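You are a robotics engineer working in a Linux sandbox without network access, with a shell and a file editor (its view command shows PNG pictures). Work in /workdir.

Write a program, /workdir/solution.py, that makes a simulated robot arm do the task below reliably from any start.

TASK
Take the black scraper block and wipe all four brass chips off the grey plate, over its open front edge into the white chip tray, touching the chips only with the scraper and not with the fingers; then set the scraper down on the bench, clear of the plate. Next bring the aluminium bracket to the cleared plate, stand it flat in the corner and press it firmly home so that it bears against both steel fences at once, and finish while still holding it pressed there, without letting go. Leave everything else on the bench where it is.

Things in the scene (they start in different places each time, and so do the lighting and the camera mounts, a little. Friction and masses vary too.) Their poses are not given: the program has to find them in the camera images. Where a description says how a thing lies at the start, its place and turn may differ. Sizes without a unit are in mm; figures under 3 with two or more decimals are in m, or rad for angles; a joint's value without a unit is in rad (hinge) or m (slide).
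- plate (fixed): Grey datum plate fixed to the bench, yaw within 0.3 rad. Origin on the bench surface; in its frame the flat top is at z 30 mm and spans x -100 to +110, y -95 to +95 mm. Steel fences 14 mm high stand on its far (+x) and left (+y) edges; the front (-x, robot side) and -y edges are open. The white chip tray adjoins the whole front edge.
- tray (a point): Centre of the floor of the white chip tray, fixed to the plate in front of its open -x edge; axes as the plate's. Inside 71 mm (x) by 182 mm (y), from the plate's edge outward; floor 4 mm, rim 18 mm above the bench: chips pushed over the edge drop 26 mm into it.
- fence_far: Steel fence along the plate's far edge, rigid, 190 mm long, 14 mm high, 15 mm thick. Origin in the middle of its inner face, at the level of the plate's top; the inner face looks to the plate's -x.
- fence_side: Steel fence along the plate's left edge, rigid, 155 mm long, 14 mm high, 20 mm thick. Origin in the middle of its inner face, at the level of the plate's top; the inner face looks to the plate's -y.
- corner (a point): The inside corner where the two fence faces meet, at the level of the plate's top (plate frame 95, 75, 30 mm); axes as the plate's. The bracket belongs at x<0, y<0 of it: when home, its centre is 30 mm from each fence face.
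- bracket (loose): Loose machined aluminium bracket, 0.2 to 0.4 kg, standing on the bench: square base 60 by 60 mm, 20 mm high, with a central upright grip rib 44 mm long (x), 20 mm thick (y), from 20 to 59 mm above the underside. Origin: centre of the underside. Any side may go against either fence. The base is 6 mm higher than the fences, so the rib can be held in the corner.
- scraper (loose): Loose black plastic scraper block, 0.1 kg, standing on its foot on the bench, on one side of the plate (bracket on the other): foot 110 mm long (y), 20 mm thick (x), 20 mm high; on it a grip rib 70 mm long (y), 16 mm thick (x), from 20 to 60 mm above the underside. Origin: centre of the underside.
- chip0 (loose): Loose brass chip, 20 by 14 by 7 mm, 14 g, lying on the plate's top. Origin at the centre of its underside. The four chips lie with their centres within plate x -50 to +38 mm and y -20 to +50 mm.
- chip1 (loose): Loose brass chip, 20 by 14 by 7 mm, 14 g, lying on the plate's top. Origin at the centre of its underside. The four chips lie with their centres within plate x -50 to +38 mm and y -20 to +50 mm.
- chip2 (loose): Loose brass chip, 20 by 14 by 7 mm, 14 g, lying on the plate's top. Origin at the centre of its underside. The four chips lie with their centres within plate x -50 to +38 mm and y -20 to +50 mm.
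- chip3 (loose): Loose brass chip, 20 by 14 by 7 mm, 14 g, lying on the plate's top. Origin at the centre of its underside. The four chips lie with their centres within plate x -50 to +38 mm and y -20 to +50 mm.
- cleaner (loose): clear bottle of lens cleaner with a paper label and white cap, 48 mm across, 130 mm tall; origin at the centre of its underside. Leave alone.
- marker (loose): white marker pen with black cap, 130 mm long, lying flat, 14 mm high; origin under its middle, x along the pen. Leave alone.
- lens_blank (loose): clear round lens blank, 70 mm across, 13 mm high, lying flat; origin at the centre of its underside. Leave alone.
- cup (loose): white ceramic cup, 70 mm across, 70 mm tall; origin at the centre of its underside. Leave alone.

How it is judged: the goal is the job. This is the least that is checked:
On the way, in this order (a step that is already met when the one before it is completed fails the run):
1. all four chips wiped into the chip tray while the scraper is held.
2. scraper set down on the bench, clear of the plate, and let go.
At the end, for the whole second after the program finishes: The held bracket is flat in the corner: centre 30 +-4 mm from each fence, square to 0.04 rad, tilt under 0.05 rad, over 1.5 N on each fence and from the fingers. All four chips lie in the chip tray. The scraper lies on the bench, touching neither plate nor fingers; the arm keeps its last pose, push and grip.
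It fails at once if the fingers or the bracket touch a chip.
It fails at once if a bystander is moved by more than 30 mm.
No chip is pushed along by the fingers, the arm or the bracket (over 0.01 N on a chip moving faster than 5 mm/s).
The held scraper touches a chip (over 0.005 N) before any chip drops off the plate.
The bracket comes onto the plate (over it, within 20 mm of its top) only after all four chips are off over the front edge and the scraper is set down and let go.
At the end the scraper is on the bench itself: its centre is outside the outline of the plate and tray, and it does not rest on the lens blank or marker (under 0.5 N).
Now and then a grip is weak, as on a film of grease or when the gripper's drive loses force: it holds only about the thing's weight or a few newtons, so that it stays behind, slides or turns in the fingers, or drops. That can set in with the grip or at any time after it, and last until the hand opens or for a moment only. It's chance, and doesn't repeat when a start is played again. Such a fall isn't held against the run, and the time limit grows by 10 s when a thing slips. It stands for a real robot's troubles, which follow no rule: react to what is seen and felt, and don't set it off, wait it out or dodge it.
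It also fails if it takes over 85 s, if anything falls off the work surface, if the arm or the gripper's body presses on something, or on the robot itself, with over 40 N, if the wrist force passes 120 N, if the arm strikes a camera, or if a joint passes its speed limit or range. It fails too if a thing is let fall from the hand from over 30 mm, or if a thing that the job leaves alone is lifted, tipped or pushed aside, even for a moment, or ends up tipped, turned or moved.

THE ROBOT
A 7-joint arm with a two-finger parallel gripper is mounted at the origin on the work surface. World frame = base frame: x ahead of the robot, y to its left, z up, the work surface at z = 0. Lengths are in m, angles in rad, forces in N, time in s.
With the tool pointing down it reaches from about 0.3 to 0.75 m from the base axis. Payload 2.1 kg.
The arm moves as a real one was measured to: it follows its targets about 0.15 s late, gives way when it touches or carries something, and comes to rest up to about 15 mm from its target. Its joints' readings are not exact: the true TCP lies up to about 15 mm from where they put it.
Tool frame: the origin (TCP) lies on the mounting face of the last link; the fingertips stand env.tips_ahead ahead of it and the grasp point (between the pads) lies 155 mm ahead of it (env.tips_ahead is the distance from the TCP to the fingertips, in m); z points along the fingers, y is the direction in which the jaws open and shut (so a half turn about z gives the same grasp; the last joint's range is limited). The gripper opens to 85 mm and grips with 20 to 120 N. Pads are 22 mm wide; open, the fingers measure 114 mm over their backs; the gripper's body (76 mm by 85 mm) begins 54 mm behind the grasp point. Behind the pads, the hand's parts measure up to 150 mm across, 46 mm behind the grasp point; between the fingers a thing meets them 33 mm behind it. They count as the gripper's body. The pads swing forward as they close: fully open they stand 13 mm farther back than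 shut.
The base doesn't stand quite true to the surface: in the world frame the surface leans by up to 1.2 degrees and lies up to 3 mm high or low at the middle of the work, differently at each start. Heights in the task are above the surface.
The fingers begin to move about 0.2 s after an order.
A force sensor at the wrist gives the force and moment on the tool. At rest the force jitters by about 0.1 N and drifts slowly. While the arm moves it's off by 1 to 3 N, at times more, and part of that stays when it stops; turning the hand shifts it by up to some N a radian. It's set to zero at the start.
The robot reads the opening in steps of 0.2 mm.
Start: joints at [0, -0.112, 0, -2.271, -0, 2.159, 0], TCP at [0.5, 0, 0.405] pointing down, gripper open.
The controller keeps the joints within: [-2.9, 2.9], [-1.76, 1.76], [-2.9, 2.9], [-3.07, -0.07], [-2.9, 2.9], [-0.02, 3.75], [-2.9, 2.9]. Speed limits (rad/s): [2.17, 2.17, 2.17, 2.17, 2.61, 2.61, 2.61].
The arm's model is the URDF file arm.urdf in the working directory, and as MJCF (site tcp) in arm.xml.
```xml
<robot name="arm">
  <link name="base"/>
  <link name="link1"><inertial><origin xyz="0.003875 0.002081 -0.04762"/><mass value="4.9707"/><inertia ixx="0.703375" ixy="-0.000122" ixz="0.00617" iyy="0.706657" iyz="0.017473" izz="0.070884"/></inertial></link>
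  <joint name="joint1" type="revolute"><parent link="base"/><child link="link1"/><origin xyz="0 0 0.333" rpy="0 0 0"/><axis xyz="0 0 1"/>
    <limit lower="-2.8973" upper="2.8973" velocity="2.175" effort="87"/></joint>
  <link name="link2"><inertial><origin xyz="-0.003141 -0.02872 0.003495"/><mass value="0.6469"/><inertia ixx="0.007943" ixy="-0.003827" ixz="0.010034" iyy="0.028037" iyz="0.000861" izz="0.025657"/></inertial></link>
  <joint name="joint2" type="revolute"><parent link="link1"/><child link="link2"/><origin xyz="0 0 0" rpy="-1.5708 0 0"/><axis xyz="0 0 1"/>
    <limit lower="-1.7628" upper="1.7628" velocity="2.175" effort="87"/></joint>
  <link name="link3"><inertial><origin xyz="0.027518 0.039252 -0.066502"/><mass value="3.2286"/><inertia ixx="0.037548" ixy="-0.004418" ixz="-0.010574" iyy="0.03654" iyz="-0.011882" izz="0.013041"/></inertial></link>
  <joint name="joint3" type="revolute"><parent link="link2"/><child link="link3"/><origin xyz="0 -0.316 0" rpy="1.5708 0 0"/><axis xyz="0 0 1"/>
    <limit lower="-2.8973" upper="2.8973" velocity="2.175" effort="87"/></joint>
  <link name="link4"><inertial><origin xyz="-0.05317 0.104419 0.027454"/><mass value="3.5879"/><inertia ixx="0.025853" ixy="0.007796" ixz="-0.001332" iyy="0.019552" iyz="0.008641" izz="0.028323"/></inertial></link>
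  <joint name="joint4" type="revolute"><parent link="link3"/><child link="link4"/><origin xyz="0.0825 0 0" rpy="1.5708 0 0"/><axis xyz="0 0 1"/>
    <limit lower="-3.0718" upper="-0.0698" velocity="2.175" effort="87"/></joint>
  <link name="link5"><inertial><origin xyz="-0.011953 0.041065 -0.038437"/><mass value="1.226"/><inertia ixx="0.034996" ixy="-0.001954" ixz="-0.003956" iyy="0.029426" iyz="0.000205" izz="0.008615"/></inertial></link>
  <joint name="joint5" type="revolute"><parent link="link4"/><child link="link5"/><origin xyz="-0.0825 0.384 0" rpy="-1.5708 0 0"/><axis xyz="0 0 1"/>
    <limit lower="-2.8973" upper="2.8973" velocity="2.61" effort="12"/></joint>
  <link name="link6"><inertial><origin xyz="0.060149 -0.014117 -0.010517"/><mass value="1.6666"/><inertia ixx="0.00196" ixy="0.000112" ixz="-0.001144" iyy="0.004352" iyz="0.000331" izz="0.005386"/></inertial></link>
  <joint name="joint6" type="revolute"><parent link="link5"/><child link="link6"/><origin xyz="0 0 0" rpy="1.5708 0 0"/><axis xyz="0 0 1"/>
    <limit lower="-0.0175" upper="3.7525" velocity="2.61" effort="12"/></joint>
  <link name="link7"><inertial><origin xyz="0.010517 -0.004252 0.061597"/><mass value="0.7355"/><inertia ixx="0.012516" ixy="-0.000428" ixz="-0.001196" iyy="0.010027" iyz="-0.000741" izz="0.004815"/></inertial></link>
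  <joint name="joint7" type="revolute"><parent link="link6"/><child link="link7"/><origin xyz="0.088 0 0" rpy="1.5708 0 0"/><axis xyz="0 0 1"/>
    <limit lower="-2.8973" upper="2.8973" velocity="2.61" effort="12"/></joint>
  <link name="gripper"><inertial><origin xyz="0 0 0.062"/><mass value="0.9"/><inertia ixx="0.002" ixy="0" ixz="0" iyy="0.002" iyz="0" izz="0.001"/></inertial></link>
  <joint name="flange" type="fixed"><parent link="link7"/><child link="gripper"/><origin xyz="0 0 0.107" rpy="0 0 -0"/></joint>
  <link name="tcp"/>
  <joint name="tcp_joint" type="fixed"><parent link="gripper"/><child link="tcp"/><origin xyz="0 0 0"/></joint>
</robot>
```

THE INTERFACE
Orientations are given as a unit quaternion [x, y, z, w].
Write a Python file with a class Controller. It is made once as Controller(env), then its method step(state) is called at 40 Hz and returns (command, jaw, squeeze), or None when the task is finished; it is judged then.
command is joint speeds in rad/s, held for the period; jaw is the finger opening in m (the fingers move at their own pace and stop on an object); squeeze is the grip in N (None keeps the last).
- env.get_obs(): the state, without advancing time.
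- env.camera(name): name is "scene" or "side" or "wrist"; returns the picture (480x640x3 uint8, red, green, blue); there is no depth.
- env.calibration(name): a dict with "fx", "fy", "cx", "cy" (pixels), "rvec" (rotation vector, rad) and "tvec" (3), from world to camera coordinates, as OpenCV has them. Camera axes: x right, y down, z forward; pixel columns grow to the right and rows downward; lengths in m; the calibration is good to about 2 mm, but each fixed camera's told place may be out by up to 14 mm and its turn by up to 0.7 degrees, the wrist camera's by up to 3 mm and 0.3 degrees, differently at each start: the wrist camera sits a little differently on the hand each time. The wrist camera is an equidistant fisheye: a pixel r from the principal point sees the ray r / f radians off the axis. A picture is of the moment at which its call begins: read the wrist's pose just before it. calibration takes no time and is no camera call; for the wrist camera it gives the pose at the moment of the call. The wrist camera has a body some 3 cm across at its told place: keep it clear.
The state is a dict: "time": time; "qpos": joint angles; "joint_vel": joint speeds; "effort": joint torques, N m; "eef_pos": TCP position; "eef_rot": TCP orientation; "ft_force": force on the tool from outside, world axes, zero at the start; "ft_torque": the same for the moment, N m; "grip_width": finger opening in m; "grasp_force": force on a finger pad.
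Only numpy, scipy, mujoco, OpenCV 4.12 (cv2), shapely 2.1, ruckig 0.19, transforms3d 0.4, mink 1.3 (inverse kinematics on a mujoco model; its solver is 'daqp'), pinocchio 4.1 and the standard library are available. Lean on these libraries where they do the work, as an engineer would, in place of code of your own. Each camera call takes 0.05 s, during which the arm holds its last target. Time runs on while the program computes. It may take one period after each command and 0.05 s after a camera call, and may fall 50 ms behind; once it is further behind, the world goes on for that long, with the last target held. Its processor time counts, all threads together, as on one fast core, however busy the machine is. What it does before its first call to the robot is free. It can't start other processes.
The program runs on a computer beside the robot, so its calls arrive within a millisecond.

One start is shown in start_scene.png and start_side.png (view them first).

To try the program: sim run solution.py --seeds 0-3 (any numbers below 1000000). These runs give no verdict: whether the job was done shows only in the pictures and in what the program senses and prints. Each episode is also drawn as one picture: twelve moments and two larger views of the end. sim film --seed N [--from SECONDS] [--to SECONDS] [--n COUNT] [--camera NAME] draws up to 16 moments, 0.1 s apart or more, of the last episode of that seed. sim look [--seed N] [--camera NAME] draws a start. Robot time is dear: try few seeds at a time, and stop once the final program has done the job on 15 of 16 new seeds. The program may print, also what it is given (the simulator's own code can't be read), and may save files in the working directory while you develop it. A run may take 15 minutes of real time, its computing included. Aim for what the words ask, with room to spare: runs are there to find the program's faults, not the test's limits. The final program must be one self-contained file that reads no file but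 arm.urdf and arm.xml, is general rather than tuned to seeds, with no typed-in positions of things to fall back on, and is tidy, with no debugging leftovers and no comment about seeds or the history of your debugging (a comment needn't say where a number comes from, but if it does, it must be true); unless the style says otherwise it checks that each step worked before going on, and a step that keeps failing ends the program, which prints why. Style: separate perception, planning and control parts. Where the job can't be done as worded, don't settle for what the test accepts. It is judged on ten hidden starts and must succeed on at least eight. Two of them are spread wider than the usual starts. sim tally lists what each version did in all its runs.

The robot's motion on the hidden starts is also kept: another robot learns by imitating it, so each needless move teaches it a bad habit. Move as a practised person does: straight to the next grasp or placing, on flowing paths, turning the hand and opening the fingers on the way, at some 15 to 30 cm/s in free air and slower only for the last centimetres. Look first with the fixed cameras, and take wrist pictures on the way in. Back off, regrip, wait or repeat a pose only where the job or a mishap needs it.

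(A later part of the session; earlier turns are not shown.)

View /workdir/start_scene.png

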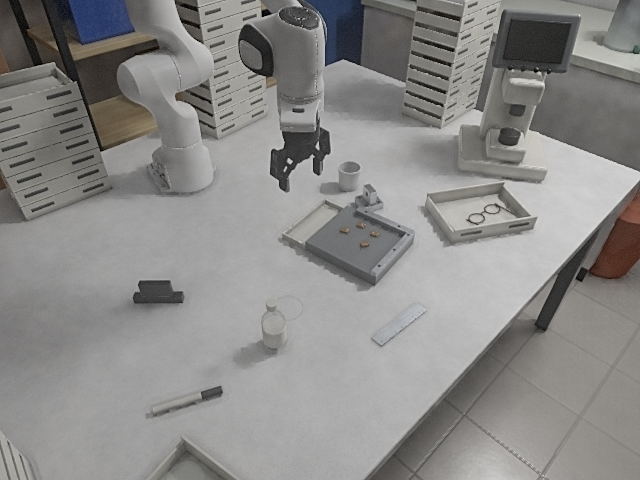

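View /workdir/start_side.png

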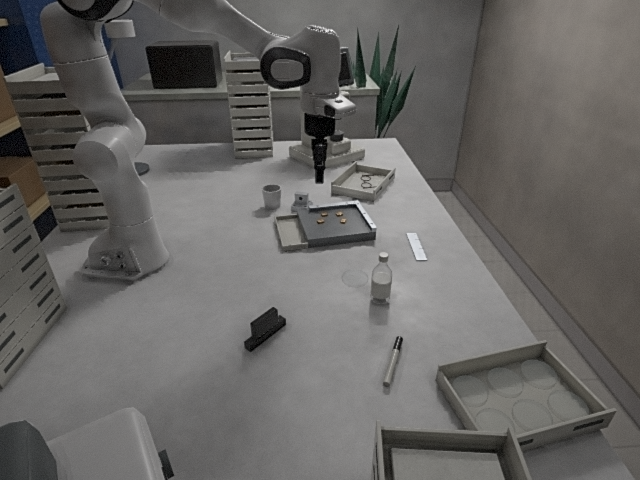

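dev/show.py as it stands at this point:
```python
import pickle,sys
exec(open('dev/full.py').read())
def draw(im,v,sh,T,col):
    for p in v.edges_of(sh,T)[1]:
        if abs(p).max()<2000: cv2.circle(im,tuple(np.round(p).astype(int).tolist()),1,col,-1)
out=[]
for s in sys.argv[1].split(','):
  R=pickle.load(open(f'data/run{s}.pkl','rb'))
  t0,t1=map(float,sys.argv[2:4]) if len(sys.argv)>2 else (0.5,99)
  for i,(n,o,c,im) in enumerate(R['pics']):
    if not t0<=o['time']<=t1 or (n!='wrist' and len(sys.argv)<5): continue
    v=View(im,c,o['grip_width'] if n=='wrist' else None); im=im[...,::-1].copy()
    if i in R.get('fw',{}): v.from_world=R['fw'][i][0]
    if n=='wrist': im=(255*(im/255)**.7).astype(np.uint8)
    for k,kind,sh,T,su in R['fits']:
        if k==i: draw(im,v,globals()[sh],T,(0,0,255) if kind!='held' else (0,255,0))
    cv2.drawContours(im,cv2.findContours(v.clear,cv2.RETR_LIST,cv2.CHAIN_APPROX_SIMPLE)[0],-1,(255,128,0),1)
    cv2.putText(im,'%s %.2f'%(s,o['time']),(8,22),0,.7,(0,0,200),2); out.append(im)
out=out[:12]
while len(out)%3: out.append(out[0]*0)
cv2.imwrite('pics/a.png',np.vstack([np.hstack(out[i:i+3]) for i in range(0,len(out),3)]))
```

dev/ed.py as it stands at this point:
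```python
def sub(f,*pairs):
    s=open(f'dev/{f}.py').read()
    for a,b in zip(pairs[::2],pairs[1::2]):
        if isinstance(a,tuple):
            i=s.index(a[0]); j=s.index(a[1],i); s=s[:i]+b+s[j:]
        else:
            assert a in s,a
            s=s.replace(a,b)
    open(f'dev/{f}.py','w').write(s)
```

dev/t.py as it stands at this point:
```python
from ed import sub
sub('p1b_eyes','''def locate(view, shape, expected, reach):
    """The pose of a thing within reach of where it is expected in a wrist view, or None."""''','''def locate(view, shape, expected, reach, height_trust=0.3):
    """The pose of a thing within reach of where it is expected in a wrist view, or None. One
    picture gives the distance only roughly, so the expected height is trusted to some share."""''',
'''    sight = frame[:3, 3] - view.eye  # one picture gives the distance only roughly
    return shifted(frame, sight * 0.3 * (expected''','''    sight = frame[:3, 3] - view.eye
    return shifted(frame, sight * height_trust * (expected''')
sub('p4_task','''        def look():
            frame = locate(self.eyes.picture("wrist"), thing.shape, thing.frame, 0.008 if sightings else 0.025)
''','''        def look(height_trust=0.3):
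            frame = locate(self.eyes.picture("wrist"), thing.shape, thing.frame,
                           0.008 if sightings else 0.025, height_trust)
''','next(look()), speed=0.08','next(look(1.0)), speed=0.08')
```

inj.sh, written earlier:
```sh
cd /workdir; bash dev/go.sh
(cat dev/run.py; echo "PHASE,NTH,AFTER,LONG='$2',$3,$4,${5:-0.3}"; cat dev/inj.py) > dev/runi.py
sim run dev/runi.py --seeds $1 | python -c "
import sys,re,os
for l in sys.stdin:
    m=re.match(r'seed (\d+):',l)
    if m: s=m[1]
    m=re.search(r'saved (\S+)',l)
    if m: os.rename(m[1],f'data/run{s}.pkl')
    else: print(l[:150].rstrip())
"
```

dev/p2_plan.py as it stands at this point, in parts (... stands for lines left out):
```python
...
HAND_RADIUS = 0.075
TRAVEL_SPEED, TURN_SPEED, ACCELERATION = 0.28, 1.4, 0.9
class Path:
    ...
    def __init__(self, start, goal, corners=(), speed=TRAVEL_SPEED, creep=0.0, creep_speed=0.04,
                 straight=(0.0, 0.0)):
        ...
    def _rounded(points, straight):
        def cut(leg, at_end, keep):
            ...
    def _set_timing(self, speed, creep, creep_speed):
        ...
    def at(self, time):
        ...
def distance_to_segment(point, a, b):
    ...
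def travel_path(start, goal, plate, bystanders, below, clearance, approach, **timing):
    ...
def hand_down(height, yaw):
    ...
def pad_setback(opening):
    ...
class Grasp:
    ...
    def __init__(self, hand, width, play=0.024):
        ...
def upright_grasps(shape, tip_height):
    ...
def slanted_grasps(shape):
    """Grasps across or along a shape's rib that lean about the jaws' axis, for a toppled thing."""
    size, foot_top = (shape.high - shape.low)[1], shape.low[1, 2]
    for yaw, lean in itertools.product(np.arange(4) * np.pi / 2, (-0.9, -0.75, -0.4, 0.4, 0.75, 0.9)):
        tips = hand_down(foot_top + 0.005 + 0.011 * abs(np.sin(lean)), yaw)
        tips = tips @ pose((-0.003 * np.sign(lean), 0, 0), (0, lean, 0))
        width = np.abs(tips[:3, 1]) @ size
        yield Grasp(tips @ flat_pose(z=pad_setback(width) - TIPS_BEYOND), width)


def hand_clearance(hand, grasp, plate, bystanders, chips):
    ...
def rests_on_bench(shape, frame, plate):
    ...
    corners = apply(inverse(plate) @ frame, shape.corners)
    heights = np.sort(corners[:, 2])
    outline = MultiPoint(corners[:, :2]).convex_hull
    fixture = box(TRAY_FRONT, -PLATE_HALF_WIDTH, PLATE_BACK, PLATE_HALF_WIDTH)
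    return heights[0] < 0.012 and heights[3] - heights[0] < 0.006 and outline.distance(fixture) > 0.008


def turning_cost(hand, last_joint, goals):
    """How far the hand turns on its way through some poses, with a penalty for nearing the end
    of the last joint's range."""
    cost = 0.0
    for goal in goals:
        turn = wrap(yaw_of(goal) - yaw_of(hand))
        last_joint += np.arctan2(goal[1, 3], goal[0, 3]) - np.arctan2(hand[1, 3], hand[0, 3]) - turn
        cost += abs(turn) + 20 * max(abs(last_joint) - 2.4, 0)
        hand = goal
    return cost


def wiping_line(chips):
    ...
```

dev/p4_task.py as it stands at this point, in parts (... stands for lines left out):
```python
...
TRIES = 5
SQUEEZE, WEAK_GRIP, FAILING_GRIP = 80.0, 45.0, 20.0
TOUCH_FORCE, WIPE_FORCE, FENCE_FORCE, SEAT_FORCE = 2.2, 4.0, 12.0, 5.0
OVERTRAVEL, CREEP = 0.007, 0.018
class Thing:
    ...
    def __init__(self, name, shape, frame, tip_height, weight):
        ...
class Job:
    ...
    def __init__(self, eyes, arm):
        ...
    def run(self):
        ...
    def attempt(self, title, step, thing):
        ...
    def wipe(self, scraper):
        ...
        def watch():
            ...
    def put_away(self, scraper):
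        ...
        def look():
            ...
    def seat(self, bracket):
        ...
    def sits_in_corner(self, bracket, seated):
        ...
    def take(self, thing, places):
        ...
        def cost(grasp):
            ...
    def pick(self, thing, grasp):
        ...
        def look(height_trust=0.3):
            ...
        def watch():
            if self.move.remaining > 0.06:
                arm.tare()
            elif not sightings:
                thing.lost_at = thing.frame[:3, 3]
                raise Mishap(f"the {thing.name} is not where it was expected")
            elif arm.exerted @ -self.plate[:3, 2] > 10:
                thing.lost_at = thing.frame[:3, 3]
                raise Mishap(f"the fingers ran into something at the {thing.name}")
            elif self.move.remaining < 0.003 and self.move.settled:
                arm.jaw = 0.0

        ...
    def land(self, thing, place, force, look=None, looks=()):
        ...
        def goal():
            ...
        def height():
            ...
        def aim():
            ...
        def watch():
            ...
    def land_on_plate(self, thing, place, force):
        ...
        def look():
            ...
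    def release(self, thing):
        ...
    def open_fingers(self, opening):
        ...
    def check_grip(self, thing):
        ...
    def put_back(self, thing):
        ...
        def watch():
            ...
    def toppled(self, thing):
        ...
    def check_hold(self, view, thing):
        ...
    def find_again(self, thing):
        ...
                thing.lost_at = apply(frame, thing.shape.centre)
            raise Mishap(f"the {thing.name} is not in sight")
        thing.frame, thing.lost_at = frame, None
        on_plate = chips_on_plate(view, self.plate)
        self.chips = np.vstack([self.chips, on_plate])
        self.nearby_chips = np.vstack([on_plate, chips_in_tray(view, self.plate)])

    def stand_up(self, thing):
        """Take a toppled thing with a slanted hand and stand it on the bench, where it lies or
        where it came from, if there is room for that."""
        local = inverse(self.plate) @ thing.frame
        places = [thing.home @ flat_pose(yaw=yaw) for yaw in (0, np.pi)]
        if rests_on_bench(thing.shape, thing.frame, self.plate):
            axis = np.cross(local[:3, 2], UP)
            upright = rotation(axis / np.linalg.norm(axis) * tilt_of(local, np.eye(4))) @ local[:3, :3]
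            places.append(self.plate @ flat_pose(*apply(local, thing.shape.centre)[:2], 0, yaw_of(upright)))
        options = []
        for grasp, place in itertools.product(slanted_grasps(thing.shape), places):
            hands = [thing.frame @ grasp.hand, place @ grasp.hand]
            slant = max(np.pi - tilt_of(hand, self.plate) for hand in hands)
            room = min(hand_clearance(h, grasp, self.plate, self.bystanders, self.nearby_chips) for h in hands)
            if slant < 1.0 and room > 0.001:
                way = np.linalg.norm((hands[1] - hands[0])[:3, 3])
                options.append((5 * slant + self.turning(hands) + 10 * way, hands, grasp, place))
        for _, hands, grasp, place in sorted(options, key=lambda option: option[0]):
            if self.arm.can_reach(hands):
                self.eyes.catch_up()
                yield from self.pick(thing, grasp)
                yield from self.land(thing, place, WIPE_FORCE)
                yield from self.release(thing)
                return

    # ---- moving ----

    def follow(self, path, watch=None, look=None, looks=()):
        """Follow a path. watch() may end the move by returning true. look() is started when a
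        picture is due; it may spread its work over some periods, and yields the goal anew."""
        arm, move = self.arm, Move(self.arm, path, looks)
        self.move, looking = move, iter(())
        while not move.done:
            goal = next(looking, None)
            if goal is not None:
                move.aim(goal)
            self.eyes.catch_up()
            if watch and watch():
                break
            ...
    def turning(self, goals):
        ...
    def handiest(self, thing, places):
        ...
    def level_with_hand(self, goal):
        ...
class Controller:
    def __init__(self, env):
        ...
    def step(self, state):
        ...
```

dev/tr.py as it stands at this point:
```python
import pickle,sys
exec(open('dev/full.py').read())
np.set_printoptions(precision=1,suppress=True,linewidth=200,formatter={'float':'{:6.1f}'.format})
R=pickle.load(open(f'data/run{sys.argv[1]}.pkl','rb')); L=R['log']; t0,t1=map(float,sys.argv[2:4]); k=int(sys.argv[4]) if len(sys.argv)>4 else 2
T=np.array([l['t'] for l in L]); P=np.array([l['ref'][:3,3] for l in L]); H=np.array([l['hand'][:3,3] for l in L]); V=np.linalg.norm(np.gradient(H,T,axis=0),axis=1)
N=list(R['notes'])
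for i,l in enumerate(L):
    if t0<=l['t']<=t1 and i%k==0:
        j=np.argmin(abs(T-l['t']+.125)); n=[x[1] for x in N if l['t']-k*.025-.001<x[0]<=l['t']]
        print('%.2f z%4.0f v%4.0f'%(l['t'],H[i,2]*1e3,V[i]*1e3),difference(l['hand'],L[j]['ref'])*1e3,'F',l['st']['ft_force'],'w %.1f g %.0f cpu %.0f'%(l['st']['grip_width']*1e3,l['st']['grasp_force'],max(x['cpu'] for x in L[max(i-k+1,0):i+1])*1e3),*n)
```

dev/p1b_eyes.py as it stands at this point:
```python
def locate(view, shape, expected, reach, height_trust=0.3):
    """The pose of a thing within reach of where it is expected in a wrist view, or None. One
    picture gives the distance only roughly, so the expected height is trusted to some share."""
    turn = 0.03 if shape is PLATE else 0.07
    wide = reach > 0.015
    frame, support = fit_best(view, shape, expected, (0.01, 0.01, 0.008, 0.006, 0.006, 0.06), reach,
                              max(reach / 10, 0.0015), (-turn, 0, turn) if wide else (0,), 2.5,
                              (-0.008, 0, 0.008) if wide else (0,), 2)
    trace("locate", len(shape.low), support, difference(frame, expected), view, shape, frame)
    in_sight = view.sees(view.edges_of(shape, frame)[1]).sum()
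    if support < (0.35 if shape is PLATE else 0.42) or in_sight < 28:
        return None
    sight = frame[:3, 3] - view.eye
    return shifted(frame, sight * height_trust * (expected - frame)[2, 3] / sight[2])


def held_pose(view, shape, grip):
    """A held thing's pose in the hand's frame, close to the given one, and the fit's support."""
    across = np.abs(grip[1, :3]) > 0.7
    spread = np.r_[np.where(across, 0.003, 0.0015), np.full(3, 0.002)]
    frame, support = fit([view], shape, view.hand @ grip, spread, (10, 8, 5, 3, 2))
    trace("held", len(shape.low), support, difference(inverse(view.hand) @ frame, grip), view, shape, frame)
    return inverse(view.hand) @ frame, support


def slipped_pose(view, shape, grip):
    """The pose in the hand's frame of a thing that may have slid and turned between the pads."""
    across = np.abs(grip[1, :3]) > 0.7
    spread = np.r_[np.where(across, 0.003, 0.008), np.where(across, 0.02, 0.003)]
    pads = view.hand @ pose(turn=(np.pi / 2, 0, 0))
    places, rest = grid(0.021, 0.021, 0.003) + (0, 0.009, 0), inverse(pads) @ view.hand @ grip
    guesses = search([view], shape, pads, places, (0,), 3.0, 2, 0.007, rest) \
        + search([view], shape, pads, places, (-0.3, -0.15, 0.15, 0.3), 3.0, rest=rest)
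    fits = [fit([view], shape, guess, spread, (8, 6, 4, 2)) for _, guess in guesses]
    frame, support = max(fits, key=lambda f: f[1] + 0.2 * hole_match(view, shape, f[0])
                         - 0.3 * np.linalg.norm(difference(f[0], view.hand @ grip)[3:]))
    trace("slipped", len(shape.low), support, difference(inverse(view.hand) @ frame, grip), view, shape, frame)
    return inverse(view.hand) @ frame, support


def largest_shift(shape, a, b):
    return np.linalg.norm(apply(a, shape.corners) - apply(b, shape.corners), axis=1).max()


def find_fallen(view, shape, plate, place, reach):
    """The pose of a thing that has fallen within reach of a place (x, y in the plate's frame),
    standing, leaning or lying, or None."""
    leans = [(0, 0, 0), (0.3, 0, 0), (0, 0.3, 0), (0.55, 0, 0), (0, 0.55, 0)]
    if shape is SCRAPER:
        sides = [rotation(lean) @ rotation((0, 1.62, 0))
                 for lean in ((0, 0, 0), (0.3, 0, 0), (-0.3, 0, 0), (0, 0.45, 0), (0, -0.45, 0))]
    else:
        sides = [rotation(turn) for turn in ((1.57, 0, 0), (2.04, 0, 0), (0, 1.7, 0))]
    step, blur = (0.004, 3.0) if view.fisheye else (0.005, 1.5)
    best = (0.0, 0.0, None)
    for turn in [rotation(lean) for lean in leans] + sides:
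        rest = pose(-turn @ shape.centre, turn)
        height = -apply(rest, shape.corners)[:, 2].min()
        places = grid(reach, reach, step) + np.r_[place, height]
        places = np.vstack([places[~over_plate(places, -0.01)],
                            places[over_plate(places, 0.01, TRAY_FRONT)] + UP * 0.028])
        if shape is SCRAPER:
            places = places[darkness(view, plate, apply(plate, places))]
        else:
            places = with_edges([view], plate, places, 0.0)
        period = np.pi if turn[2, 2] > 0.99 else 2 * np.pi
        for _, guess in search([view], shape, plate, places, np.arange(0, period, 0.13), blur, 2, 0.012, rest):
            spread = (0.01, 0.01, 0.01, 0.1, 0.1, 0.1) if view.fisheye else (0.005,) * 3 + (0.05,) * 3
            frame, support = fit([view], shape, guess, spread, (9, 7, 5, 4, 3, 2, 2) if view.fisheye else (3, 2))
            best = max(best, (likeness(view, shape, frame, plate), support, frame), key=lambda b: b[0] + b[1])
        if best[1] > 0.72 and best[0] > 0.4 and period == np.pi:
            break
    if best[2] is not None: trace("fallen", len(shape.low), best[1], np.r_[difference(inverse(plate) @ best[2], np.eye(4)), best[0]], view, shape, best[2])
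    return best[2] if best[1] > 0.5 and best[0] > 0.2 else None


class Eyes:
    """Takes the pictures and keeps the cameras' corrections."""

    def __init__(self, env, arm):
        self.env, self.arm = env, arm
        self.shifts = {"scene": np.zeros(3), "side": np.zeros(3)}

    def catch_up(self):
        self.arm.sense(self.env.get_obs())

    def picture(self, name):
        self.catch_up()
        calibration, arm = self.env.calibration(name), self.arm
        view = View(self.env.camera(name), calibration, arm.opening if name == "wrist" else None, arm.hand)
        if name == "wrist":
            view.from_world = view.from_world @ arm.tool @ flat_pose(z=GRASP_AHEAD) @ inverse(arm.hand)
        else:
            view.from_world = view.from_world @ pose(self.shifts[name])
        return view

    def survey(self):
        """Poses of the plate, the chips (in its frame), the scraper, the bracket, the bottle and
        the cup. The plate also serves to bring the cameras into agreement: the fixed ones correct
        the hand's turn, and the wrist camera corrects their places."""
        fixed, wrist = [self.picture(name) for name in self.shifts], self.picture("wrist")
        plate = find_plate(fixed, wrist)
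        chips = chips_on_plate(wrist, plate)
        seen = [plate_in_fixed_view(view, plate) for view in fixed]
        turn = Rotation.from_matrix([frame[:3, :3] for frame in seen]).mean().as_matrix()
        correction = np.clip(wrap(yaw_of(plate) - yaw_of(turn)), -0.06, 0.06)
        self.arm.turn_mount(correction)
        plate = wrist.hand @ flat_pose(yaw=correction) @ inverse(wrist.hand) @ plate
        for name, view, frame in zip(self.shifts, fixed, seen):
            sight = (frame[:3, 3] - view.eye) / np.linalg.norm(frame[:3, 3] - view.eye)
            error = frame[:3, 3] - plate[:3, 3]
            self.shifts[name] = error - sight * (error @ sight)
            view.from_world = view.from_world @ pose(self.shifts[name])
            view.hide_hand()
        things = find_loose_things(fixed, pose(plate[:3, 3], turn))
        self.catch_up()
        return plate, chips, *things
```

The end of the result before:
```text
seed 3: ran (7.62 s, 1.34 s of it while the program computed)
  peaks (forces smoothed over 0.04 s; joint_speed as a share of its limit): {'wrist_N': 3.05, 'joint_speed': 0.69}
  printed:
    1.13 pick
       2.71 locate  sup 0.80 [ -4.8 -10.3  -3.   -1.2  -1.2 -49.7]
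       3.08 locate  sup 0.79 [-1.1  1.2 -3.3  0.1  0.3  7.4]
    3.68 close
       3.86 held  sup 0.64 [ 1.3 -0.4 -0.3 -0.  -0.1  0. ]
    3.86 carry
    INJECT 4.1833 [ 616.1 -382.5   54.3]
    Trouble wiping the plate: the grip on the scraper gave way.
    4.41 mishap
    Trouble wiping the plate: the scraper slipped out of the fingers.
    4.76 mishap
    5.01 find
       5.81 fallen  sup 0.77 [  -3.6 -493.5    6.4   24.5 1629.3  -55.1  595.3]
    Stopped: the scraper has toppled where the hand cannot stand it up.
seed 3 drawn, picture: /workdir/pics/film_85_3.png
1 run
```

```bash
cd /workdir; sim film --seed 3 --from 3.8 --to 6 --n 12 --camera side; python dev/show.py 3 5 8
```

View /workdir/pics/film_85_3.png

```text
picture: /workdir/pics/part_1_3.png
```

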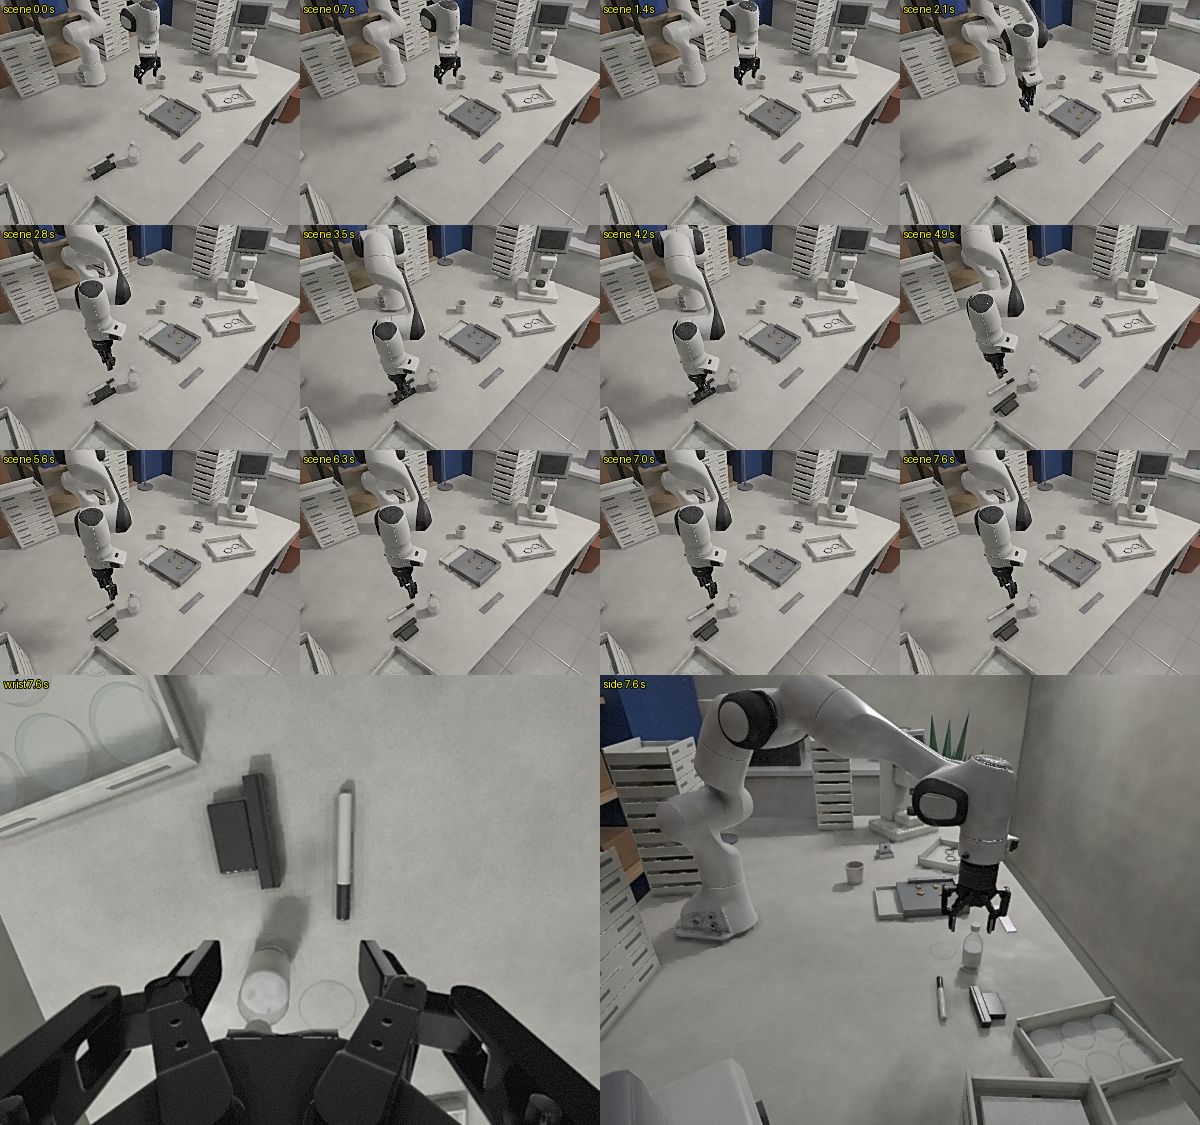

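```bash
cd /workdir; cat > dev/t.py <<'E'
from ed import sub
sub('p2_plan','''    for yaw, lean in itertools.product(np.arange(4) * np.pi / 2, (-0.9, -0.75, -0.4, 0.4, 0.75, 0.9)):
''','''    leans = np.outer((-1, 1), (0.4, 0.75, 0.9, np.pi / 2)).ravel()
    for yaw, lean in itertools.product(np.arange(4) * np.pi / 2, leans):
''',
'''def turning_cost(''','''def standing_places(thing, frame, plate):
    """Where a thing that lies at frame could be stood: where it came from, or where it lies."""
    places = [thing.home @ flat_pose(yaw=yaw) for yaw in (0, np.pi)]
    if rests_on_bench(thing.shape, frame, plate):
        local = inverse(plate) @ frame
        axis = np.cross(local[:3, 2], UP)
        upright = rotation(axis / np.linalg.norm(axis) * tilt_of(frame, plate)) @ local[:3, :3]
        places.append(plate @ flat_pose(*apply(local, thing.shape.centre)[:2], 0, yaw_of(upright)))
    return places


def lying_places(thing, plate):
    """Other poses in which a toppled thing could be laid: turned round where it lies, or else
    where it came from."""
    local, home = inverse(plate) @ thing.frame, inverse(plate) @ thing.home
    if rests_on_bench(thing.shape, thing.frame, plate):
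        middle = flat_pose(*apply(local, thing.shape.centre)[:2])
        return [plate @ middle @ flat_pose(yaw=yaw) @ inverse(middle) @ local for yaw in (-2.9, 2.9)]
    axis = np.argmin(np.abs(local[2, :2]))
    side = rotation(np.eye(3)[axis] * np.pi / 2)
    rest = pose(-side @ thing.shape.centre, side)
    rest[2, 3] -= apply(rest, thing.shape.corners)[:, 2].min()
    return [plate @ home @ flat_pose(yaw=yaw) @ turn @ rest @ turn
            for yaw in (0, np.pi) for turn in (np.eye(4), flat_pose(yaw=np.pi))]


def turning_cost(''',
'''    return [plate @ home @ flat_pose(yaw=yaw) @ turn @ rest @ turn
            for yaw in (0, np.pi) for turn in (np.eye(4), flat_pose(yaw=np.pi))]
''','''    return [thing.home @ flat_pose(yaw=before) @ rest @ flat_pose(yaw=after)
            for before, after in itertools.product((0, np.pi), repeat=2)]
''','local, home = inverse(plate) @ thing.frame, inverse(plate) @ thing.home','local = inverse(plate) @ thing.frame')
sub('p4_task',('    def stand_up(','    # ---- moving'),'''    def stand_up(self, thing):
        """Stand a toppled thing on the bench with a slanted hand. If the hand cannot get at it
        so, it is first laid another way round."""

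        def standing(frame):
            return self.plan_transfer(thing, frame, standing_places(thing, frame, self.plate))

        if standing(thing.frame) is None:
            places = [place for place in lying_places(thing, self.plate) if standing(place)]
            yield from self.transfer(thing, self.plan_transfer(thing, thing.frame, places))
        yield from self.transfer(thing, standing(thing.frame))

    def plan_transfer(self, thing, start, places):
        """The best (grasp, place) by which a toppled thing gets to one of some places, or None."""
        options = []
        for grasp, place in itertools.product(slanted_grasps(thing.shape), places):
            hands = [start @ grasp.hand, place @ grasp.hand]
            slant = max(np.pi - tilt_of(hand, self.plate) for hand in hands)
            if slant < 1.0 and all(hand_clearance(hand, grasp, self.plate, self.bystanders,
                                                  self.nearby_chips) > 0.001 for hand in hands):
                way = np.linalg.norm((hands[1] - hands[0])[:3, 3])
                options.append((5 * slant + self.turning(hands) + 10 * way, hands, grasp, place))
        options.sort(key=lambda option: option[0])
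        return next(((grasp, place) for _, hands, grasp, place in options if self.arm.can_reach(hands)), None)

    def transfer(self, thing, plan):
        self.eyes.catch_up()
        if plan is not None:
            grasp, place = plan
            yield from self.pick(thing, grasp)
            yield from self.land(thing, place, WIPE_FORCE)
            yield from self.release(thing)

''')
E
python dev/t.py; bash dev/inj.sh 3 carry 0 0.3
```

```text
seed 3: ran (7.62 s, 1.35 s of it while the program computed)
  peaks (forces smoothed over 0.04 s; joint_speed as a share of its limit): {'wrist_N': 3.05, 'joint_speed': 0.69}
  printed:
    1.13 pick
       2.71 locate  sup 0.80 [ -4.8 -10.3  -3.   -1.2  -1.2 -49.7]
       3.08 locate  sup 0.79 [-1.1  1.2 -3.3  0.1  0.3  7.4]
    3.68 close
       3.86 held  sup 0.64 [ 1.3 -0.4 -0.3 -0.  -0.1  0. ]
    3.86 carry
    INJECT 4.1833 [ 616.1 -382.5   54.3]
    Trouble wiping the plate: the grip on the scraper gave way.
    4.41 mishap
    Trouble wiping the plate: the scraper slipped out of the fingers.
    4.76 mishap
    5.01 find
       5.81 fallen  sup 0.77 [  -3.6 -493.5    6.4   24.5 1629.3  -55.1  595.3]
    Stopped: the scraper has toppled where the hand cannot stand it up.
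seed 3 drawn, picture: /workdir/pics/film_86_3.png
1 run
```

```bash
cd /workdir; cat > dev/t4.py <<'E'
import sys,pickle,time
exec(open('dev/full.py').read())
np.set_printoptions(precision=3,suppress=True,linewidth=200)
R=pickle.load(open(f'data/run{sys.argv[1]}.pkl','rb'))
def note(*a):pass
def trace(*a):pass
class E:
    def __init__(s): s.i=0
    def get_obs(s): return R['pics'][min(s.i,2)][1]
    def calibration(s,n): return R['pics'][s.i][2]
    def camera(s,n): s.i+=1; return R['pics'][s.i-1][3]
arm=Arm(); arm.start(R['log'][0]['st']); ey=Eyes(E(),arm); j=Job(ey,arm)
j.plate,j.chips,sc,br,bo,cup=ey.survey(); j.bystanders=[(BOTTLE,bo),(CUP,cup)]
f=[x for x in R['fits'] if x[1]=='fallen'][-1]
th=Thing('s',SCRAPER,sc,0.029,1) if f[2]=='SCRAPER' else Thing('b',BRACKET,br,0.027,3)
th.home=th.frame; th.frame=f[3]; j.nearby_chips=np.zeros((0,3))
st=R['log'][-1]['st']; arm.sense(st); arm.reference=arm.hand; arm.kinematics.update(np.array(st['qpos']))
print(th.frame, bo[:3,3], rests_on_bench(th.shape,th.frame,j.plate), np.sort(apply(inverse(j.plate)@th.frame,th.shape.corners)[:,2]))
def dbg(start,places):
    for k,p in enumerate(places):
        for i,g in enumerate(slanted_grasps(th.shape)):
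            hs=[start@g.hand,p@g.hand]; sl=max(np.pi-tilt_of(h,j.plate) for h in hs)
            if sl<1: print(k,i,'slant %.2f'%sl,np.array([hand_clearance(h,g,j.plate,j.bystanders,j.nearby_chips) for h in hs]),arm.can_reach(hs[:1]),arm.can_reach(hs))
dbg(th.frame,standing_places(th,th.frame,j.plate))
L=lying_places(th,j.plate); print('lying'); dbg(th.frame,L)
for l in L: print('then'); dbg(l,standing_places(th,l,j.plate))
E
python dev/t4.py 3
```

```text
[[-0.045 -0.006  0.999  0.635]
 [-0.032  0.999  0.005 -0.399]
 [-0.998 -0.031 -0.045  0.015]
 [ 0.     0.     0.     1.   ]] [ 0.666 -0.245  0.007] True [-0.005 -0.005 -0.004 -0.004 -0.003 -0.003 -0.002 -0.002  0.01   0.011  0.012  0.014  0.014  0.015  0.016  0.017]
0 5 slant 0.88 [-0.002  0.024] False False
0 6 slant 0.90 [-0.001  0.024] False False
0 17 slant 0.88 [-0.002  0.024] False False
0 18 slant 0.90 [-0.001  0.024] False False
1 5 slant 0.88 [-0.002  0.024] False False
1 6 slant 0.90 [-0.001  0.024] False False
1 17 slant 0.88 [-0.002  0.024] False False
1 18 slant 0.90 [-0.001  0.024] False False
2 5 slant 0.88 [-0.002  0.025] False False
2 6 slant 0.90 [-0.001  0.025] False False
2 17 slant 0.88 [-0.002  0.025] False False
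2 18 slant 0.90 [-0.001  0.025] False False
lying
0 5 slant 0.88 [-0.002 -0.002] False False
0 6 slant 0.73 [-0.001 -0.001] False False
0 7 slant 0.06 [0.006 0.006] True True
0 17 slant 0.88 [-0.002 -0.002] False False
0 18 slant 0.73 [-0.001 -0.001] False False
0 19 slant 0.06 [0.006 0.006] False False
1 5 slant 0.88 [-0.002 -0.002] False False
1 6 slant 0.73 [-0.001 -0.001] False False
1 7 slant 0.06 [0.006 0.006] True False
1 17 slant 0.88 [-0.002 -0.002] False False
1 18 slant 0.73 [-0.001 -0.001] False False
1 19 slant 0.06 [0.006 0.006] False False
then
0 5 slant 0.88 [-0.002  0.024] False False
0 6 slant 0.90 [-0.001  0.024] False False
0 17 slant 0.88 [-0.002  0.024] True False
0 18 slant 0.90 [-0.001  0.024] True False
1 5 slant 0.88 [-0.002  0.024] False False
1 6 slant 0.90 [-0.001  0.024] False False
1 17 slant 0.88 [-0.002  0.024] True False
1 18 slant 0.90 [-0.001  0.024] True False
2 5 slant 0.88 [-0.002  0.025] False False
2 6 slant 0.90 [-0.001  0.025] False False
2 17 slant 0.88 [-0.002  0.025] True False
2 18 slant 0.90 [-0.001  0.025] True False
then
0 5 slant 0.88 [-0.002  0.024] False False
0 6 slant 0.90 [-0.001  0.024] False False
0 17 slant 0.88 [-0.002  0.024] False False
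0 18 slant 0.90 [-0.001  0.024] True False
1 5 slant 0.88 [-0.002  0.024] False False
1 6 slant 0.90 [-0.001  0.024] False False
1 17 slant 0.88 [-0.002  0.024] False False
1 18 slant 0.90 [-0.001  0.024] True True
2 5 slant 0.88 [-0.002  0.025] False False
2 6 slant 0.90 [-0.001  0.025] False False
2 17 slant 0.88 [-0.002  0.025] False False
2 18 slant 0.90 [-0.001  0.025] True False
```

```bash
cd /workdir; cat > dev/t.py <<'E'
from ed import sub
sub('p2_plan','''    places = [thing.home @ flat_pose(yaw=yaw) for yaw in (0, np.pi)]
''','''    places = [thing.home]
''','''0, yaw_of(upright)))
    return places
''','''0, yaw_of(upright)))
    return [place @ flat_pose(yaw=yaw) for place in places for yaw in (0, np.pi)]
''')
sub('p1b_eyes','''    return best[2] if best[1] > 0.5 and best[0] > 0.2 else None
''','''    score, support, frame = best
    if support < 0.5 or score < 0.2:
        return None
    return shifted(frame, UP * -min(apply(inverse(plate) @ frame, shape.corners)[:, 2].min(), 0))
''')
sub('p4_task','''            elif arm.exerted @ -self.plate[:3, 2] > 10:
''','''            elif arm.exerted @ -self.plate[:3, 2] > 5 and self.move.remaining < 0.006:
                return True
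            elif arm.exerted @ -self.plate[:3, 2] > 10:
''')
E
python dev/t.py; bash dev/inj.sh 3 carry 0 0.3
```

```text
seed 3: ran (7.83 s, 1.56 s of it while the program computed)
  peaks (forces smoothed over 0.04 s; joint_speed as a share of its limit): {'wrist_N': 3.04, 'joint_speed': 0.69}
  printed:
    1.12 pick
       2.70 locate  sup 0.79 [ -4.6 -10.4  -3.1  -1.   -1.4 -51.6]
       3.08 locate  sup 0.78 [-1.1  1.4 -3.6  0.3 -0.3  6.4]
    3.67 close
       3.85 held  sup 0.64 [ 1.2 -0.6 -0.3 -0.  -0.1  0. ]
    3.85 carry
    INJECT 4.175 [ 616.2 -382.2   54. ]
    Trouble wiping the plate: the grip on the scraper gave way.
    4.40 mishap
    Trouble wiping the plate: the scraper slipped out of the fingers.
    4.75 mishap
    5.00 find
       5.80 fallen  sup 0.74 [  -6.9 -495.2    5.4   33.  1620.3  -45.1  613.5]
    Stopped: the scraper has toppled where the hand cannot stand it up.
seed 3 drawn, picture: /workdir/pics/film_87_3.png
1 run
```

```bash
cd /workdir; python dev/t4.py 3
```

```text
[[-0.036 -0.007  0.999  0.632]
 [-0.02   1.     0.006 -0.401]
 [-0.999 -0.02  -0.036  0.014]
 [ 0.     0.     0.     1.   ]] [ 0.666 -0.245  0.007] True [-0.006 -0.006 -0.005 -0.005 -0.005 -0.004 -0.004 -0.003  0.01   0.01   0.012  0.012  0.013  0.014  0.014  0.015]
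0 5 slant 0.87 [-0.002  0.024] False False
0 6 slant 0.90 [-0.001  0.024] False False
0 17 slant 0.87 [-0.002  0.024] False False
0 18 slant 0.90 [-0.001  0.024] False False
1 5 slant 0.87 [-0.002  0.024] False False
1 6 slant 0.90 [-0.001  0.024] False False
1 17 slant 0.87 [-0.002  0.024] False False
1 18 slant 0.90 [-0.001  0.024] False False
2 5 slant 0.87 [-0.002  0.025] False False
2 6 slant 0.90 [-0.001  0.025] False False
2 17 slant 0.87 [-0.002  0.025] False False
2 18 slant 0.90 [-0.001  0.025] False False
3 5 slant 0.87 [-0.002  0.025] False False
3 6 slant 0.90 [-0.001  0.025] False False
3 17 slant 0.87 [-0.002  0.025] False False
3 18 slant 0.90 [-0.001  0.025] False False
lying
0 5 slant 0.87 [-0.002 -0.002] False False
0 6 slant 0.72 [-0.001 -0.001] False False
0 7 slant 0.05 [0.006 0.006] True True
0 17 slant 0.87 [-0.002 -0.002] False False
0 18 slant 0.72 [-0.001 -0.001] False False
0 19 slant 0.05 [0.006 0.006] False False
1 5 slant 0.87 [-0.002 -0.002] False False
1 6 slant 0.72 [-0.001 -0.001] False False
1 7 slant 0.05 [0.006 0.006] True False
1 17 slant 0.87 [-0.002 -0.002] False False
1 18 slant 0.72 [-0.001 -0.001] False False
1 19 slant 0.05 [0.006 0.006] False False
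then
0 5 slant 0.87 [-0.002  0.024] False False
0 6 slant 0.90 [-0.001  0.024] False False
0 17 slant 0.87 [-0.002  0.024] True False
0 18 slant 0.90 [-0.001  0.024] True False
1 5 slant 0.87 [-0.002  0.024] False False
1 6 slant 0.90 [-0.001  0.024] False False
1 17 slant 0.87 [-0.002  0.024] True False
1 18 slant 0.90 [-0.001  0.024] True False
2 5 slant 0.87 [-0.002  0.025] False False
2 6 slant 0.90 [-0.001  0.025] False False
2 17 slant 0.87 [-0.002  0.025] True False
2 18 slant 0.90 [-0.001  0.025] True False
3 5 slant 0.87 [-0.002  0.025] False False
3 6 slant 0.90 [-0.001  0.025] False False
3 17 slant 0.87 [-0.002  0.025] True False
3 18 slant 0.90 [-0.001  0.025] True False
then
0 5 slant 0.87 [-0.002  0.024] False False
0 6 slant 0.90 [-0.001  0.024] False False
0 17 slant 0.87 [-0.002  0.024] True False
0 18 slant 0.90 [-0.001  0.024] True False
1 5 slant 0.87 [-0.002  0.024] False False
1 6 slant 0.90 [-0.001  0.024] False False
1 17 slant 0.87 [-0.002  0.024] True False
1 18 slant 0.90 [-0.001  0.024] True True
2 5 slant 0.87 [-0.002  0.025] False False
2 6 slant 0.90 [-0.001  0.025] False False
2 17 slant 0.87 [-0.002  0.025] True False
2 18 slant 0.90 [-0.001  0.025] True False
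3 5 slant 0.87 [-0.002  0.025] False False
3 6 slant 0.90 [-0.001  0.025] False False
3 17 slant 0.87 [-0.002  0.025] True False
3 18 slant 0.90 [-0.001  0.025] True True
```

```bash
cd /workdir; python - <<'E'
s=open('dev/t4.py').read()
s=s[:s.index('dbg(th.frame,stand')]+'''
th.frame=shifted(th.frame,UP*-min(apply(inverse(j.plate)@th.frame,th.shape.corners)[:,2].min(),0))
standing=lambda f:j.plan_transfer(th,f,standing_places(th,f,j.plate))
print(standing(th.frame))
L=lying_places(th,j.plate)
for l in L: print(standing(l) is not None, j.plan_transfer(th,th.frame,[l]) is not None)
print(st['qpos'])
'''
open('dev/t4.py','w').write(s)
E
python dev/t4.py 3
```

```text
[[-0.036 -0.007  0.999  0.632]
 [-0.02   1.     0.006 -0.401]
 [-0.999 -0.02  -0.036  0.014]
 [ 0.     0.     0.     1.   ]] [ 0.666 -0.245  0.007] True [-0.006 -0.006 -0.005 -0.005 -0.005 -0.004 -0.004 -0.003  0.01   0.01   0.012  0.012  0.013  0.014  0.014  0.015]
None
False True
True False
[-0.501  0.549 -0.    -1.519 -0.002  2.087 -1.971]
```

```bash
cd /workdir; cat > dev/t.py <<'E'
from ed import sub
sub('p4_task',('    def stand_up(','    # ---- moving'),'''    def stand_up(self, thing):
        """Stand a toppled thing on the bench with a slanted hand. If the hand cannot get at it
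        so, it is first laid another way round."""
        for places in (standing_places, lying_places, standing_places):
            plan = self.plan_transfer(thing, places(thing, self.plate)) if self.toppled(thing) else None
            self.eyes.catch_up()
            if plan is not None:
                grasp, place = plan
                yield from self.pick(thing, grasp)
                yield from self.land(thing, place, WIPE_FORCE)
                yield from self.release(thing)

    def plan_transfer(self, thing, places):
        """The best (grasp, place) by which a toppled thing gets to one of some places, or None."""
        options = []
        for grasp, place in itertools.product(slanted_grasps(thing.shape), places):
            hands = [thing.frame @ grasp.hand, place @ grasp.hand]
            slant = max(np.pi - tilt_of(hand, self.plate) for hand in hands)
            if slant < 1.0 and all(hand_clearance(hand, grasp, self.plate, self.bystanders,
                                                  self.nearby_chips) > 0.001 for hand in hands):
                way = np.linalg.norm((hands[1] - hands[0])[:3, 3])
                options.append((5 * slant + self.turning(hands) + 10 * way, hands, grasp, place))
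        options.sort(key=lambda option: option[0])
        return next(((grasp, place) for _, hands, grasp, place in options if self.arm.can_reach(hands)), None)

''')
sub('p2_plan','''def standing_places(thing, frame, plate):
    """Where a thing that lies at frame could be stood: where it came from, or where it lies."""''','''def standing_places(thing, plate):
    """Where a toppled thing could be stood: where it came from, or where it lies."""''',
'''    if rests_on_bench(thing.shape, frame, plate):
        local = inverse(plate) @ frame
''','''    if rests_on_bench(thing.shape, thing.frame, plate):
        local = inverse(plate) @ thing.frame
''','tilt_of(frame, plate)) @ local','tilt_of(thing.frame, plate)) @ local')
E
python dev/t.py; bash dev/inj.sh 3 carry 0 0.3
```

```text
seed 3: ran (26.77 s, 1.0 s of it while the program computed)
  peaks (forces smoothed over 0.04 s; joint_speed as a share of its limit): {'wrist_N': 19.44, 'joint_speed': 0.69}
  printed:
    1.15 pick
       2.73 locate  sup 0.80 [ -4.6 -10.4  -3.   -1.1  -1.5 -49.4]
       3.10 locate  sup 0.78 [-1.   1.5 -3.8  0.2 -0.6  5.6]
    3.70 close
       3.88 held  sup 0.59 [ 1.2 -0.6 -0.3 -0.  -0.1 -0. ]
    3.88 carry
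    INJECT 4.2 [ 616.2 -382.2   54. ]
    Trouble wiping the plate: the grip on the scraper gave way.
    4.42 mishap
    Trouble wiping the plate: the scraper slipped out of the fingers.
    4.78 mishap
    5.03 find
       5.83 fallen  sup 0.94 [ -18.5 -489.4   -2.    -9.3   26.5 2995.8  693.3]
    5.88 pick
       6.15 locate  sup 0.89 [-0.2 -0.2 -3.5  0.5  0.4  1.3]
       6.62 locate  sup 0.75 [-0.1  1.4 -4.2  0.2  0.  -2. ]
    7.20 close
       7.40 held  sup 0.60 [ 1.6 -1.4 -0.2 -0.1 -0.1 -0. ]
    7.40 carry
       10.15 held  sup 0.69 [ 0.  -0.1  0.4 -0.   0.2 -0. ]
       10.22 locate plate sup 0.72 [ 1.  -0.7 -3.5  0.3 -1.4 -1.8]
    10.85 touch 4.798700029554998
    10.85 stroke
    12.72 carry
       15.30 held  sup 0.72 [ 0.1 -0.   0.2 -0.   0.2 -0. ]
    16.23 touch -3.19801937432415
    16.30 open
    16.55 pick
       20.38 locate  sup 0.75 [  5.5   6.5   5.7  -1.3  -1.2 -10.5]
       20.52 locate  sup 0.74 [-0.9  0.2  1.6 -0.3 -0.6  2. ]
    21.12 close
       21.32 held  sup 0.53 [-0.9 -0.  -0.2 -0.   0.  -0. ]
    21.32 carry
       23.20 held  sup 0.58 [ 0.2 -0.3 -0.6  0.  -0.   0. ]
       23.27 locate plate sup 0.82 [ -1.3   3.    4.2  -0.4  -0.9 -10.8]
    24.00 touch 0.3388705879080173
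    24.00 slide
    24.48 press
       25.32 held  sup 0.57 [-0.4  0.5 -0.3 -0.   0.  -0.1]
       25.32 locate plate sup 0.75 [ 0.1  1.4  2.  -0.2 -0.1 11.9]
    25.32 end [ 0.5 -0.1 -0.5  2.8 -2.1 -7.1] [14.  13.2 -5. ]
seed 3 drawn, picture: /workdir/pics/film_88_3.png
1 run
```

```bash
cd /workdir; bash dev/inj.sh 2,4,8 carry 0 0.6 | grep -v -e ' locate' -e ' held' -e drawn -e printed
```

```text
seed 2: ran (22.07 s, 1.47 s of it while the program computed)
  peaks (forces smoothed over 0.04 s; joint_speed as a share of its limit): {'wrist_N': 9.6, 'joint_speed': 0.83}
    0.99 pick
    3.04 close
    3.24 carry
    INJECT 3.8667 [ 493.3 -229.1   97.8]
    Trouble wiping the plate: the grip on the scraper gave way.
    4.09 mishap
    Trouble wiping the plate: the scraper slipped out of the fingers.
    4.44 mishap
    4.69 find
       5.72 fallen  sup 0.93 [  45.4 -278.2   11.7  173.4 1503.9 -180.4  736.9]
    6.04 pick
    8.37 close
    8.54 carry
    11.59 touch 9.542068723404451
    Trouble wiping the plate: the scraper did not come to rest on the surface.
    13.09 mishap
    Trouble wiping the plate: the scraper slipped out of the fingers.
    13.59 mishap
    13.84 find
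       15.07 fallen  sup 0.92 [   90.1  -330.     12.5 -1860.6   741.7  1629.9   713.3]
    15.47 pick
    16.82 close
    16.99 carry
    20.37 touch -4.776718380448164
    20.37 open
    Stopped: the scraper has toppled where the hand cannot stand it up.
seed 4: ran (14.12 s, 1.22 s of it while the program computed)
  peaks (forces smoothed over 0.04 s; joint_speed as a share of its limit): {'wrist_N': 13.2, 'joint_speed': 0.72}
    1.02 pick
    3.38 close
    3.58 carry
    INJECT 4.2 [ 469.5 -369.2  106.8]
    Trouble wiping the plate: the grip on the scraper gave way.
    4.42 mishap
    Trouble wiping the plate: the scraper slipped out of the fingers.
    4.78 mishap
    5.03 find
       6.05 fallen  sup 0.92 [  74.5 -431.4    7.1   85.5 1631.   -80.4  764.3]
    6.44 pick
    8.67 close
    8.84 carry
    12.29 touch -5.424889377102055
    12.42 open
    Stopped: the scraper has toppled where the hand cannot stand it up.
seed 8: ran (21.34 s, 2.09 s of it while the program computed)
  peaks (forces smoothed over 0.04 s; joint_speed as a share of its limit): {'wrist_N': 9.56, 'joint_speed': 0.97}
    0.92 pick
    3.24 close
    3.44 carry
    INJECT 4.0667 [490.8 314.6 100.5]
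    Trouble wiping the plate: the grip on the scraper gave way.
    4.29 mishap
    Trouble wiping the plate: the scraper slipped out of the fingers.
    4.64 mishap
    4.89 find
       5.92 fallen  sup 0.75 [  -11.4   198.      6.7 -2030.3   363.3  2133.7   567.7]
    6.28 pick
    8.47 close
    8.65 carry
    10.80 touch 3.7294062032143938
    10.80 open
    11.10 pick
    13.25 close
    Trouble wiping the plate: the fingers did not close on the scraper's rib.
    13.28 mishap
    13.28 find
       14.50 fallen  sup 0.71 [  -62.8   158.8     9.6  1149.6   778.  -1699.3   324.5]
    14.79 pick
    Trouble wiping the plate: the scraper is not where it was expected.
    17.44 mishap
    17.69 find
       19.07 fallen  sup 0.74 [   24.1    78.8    28.2 -1158.4  1465.4  1312.6   160.8]
       19.48 fallen  sup 0.63 [  -41.9   196.9    27.4   263.9  -640.9 -2318.9   377.5]
    Stopped: wiping the plate keeps failing: the scraper is not in sight.
3 run
```

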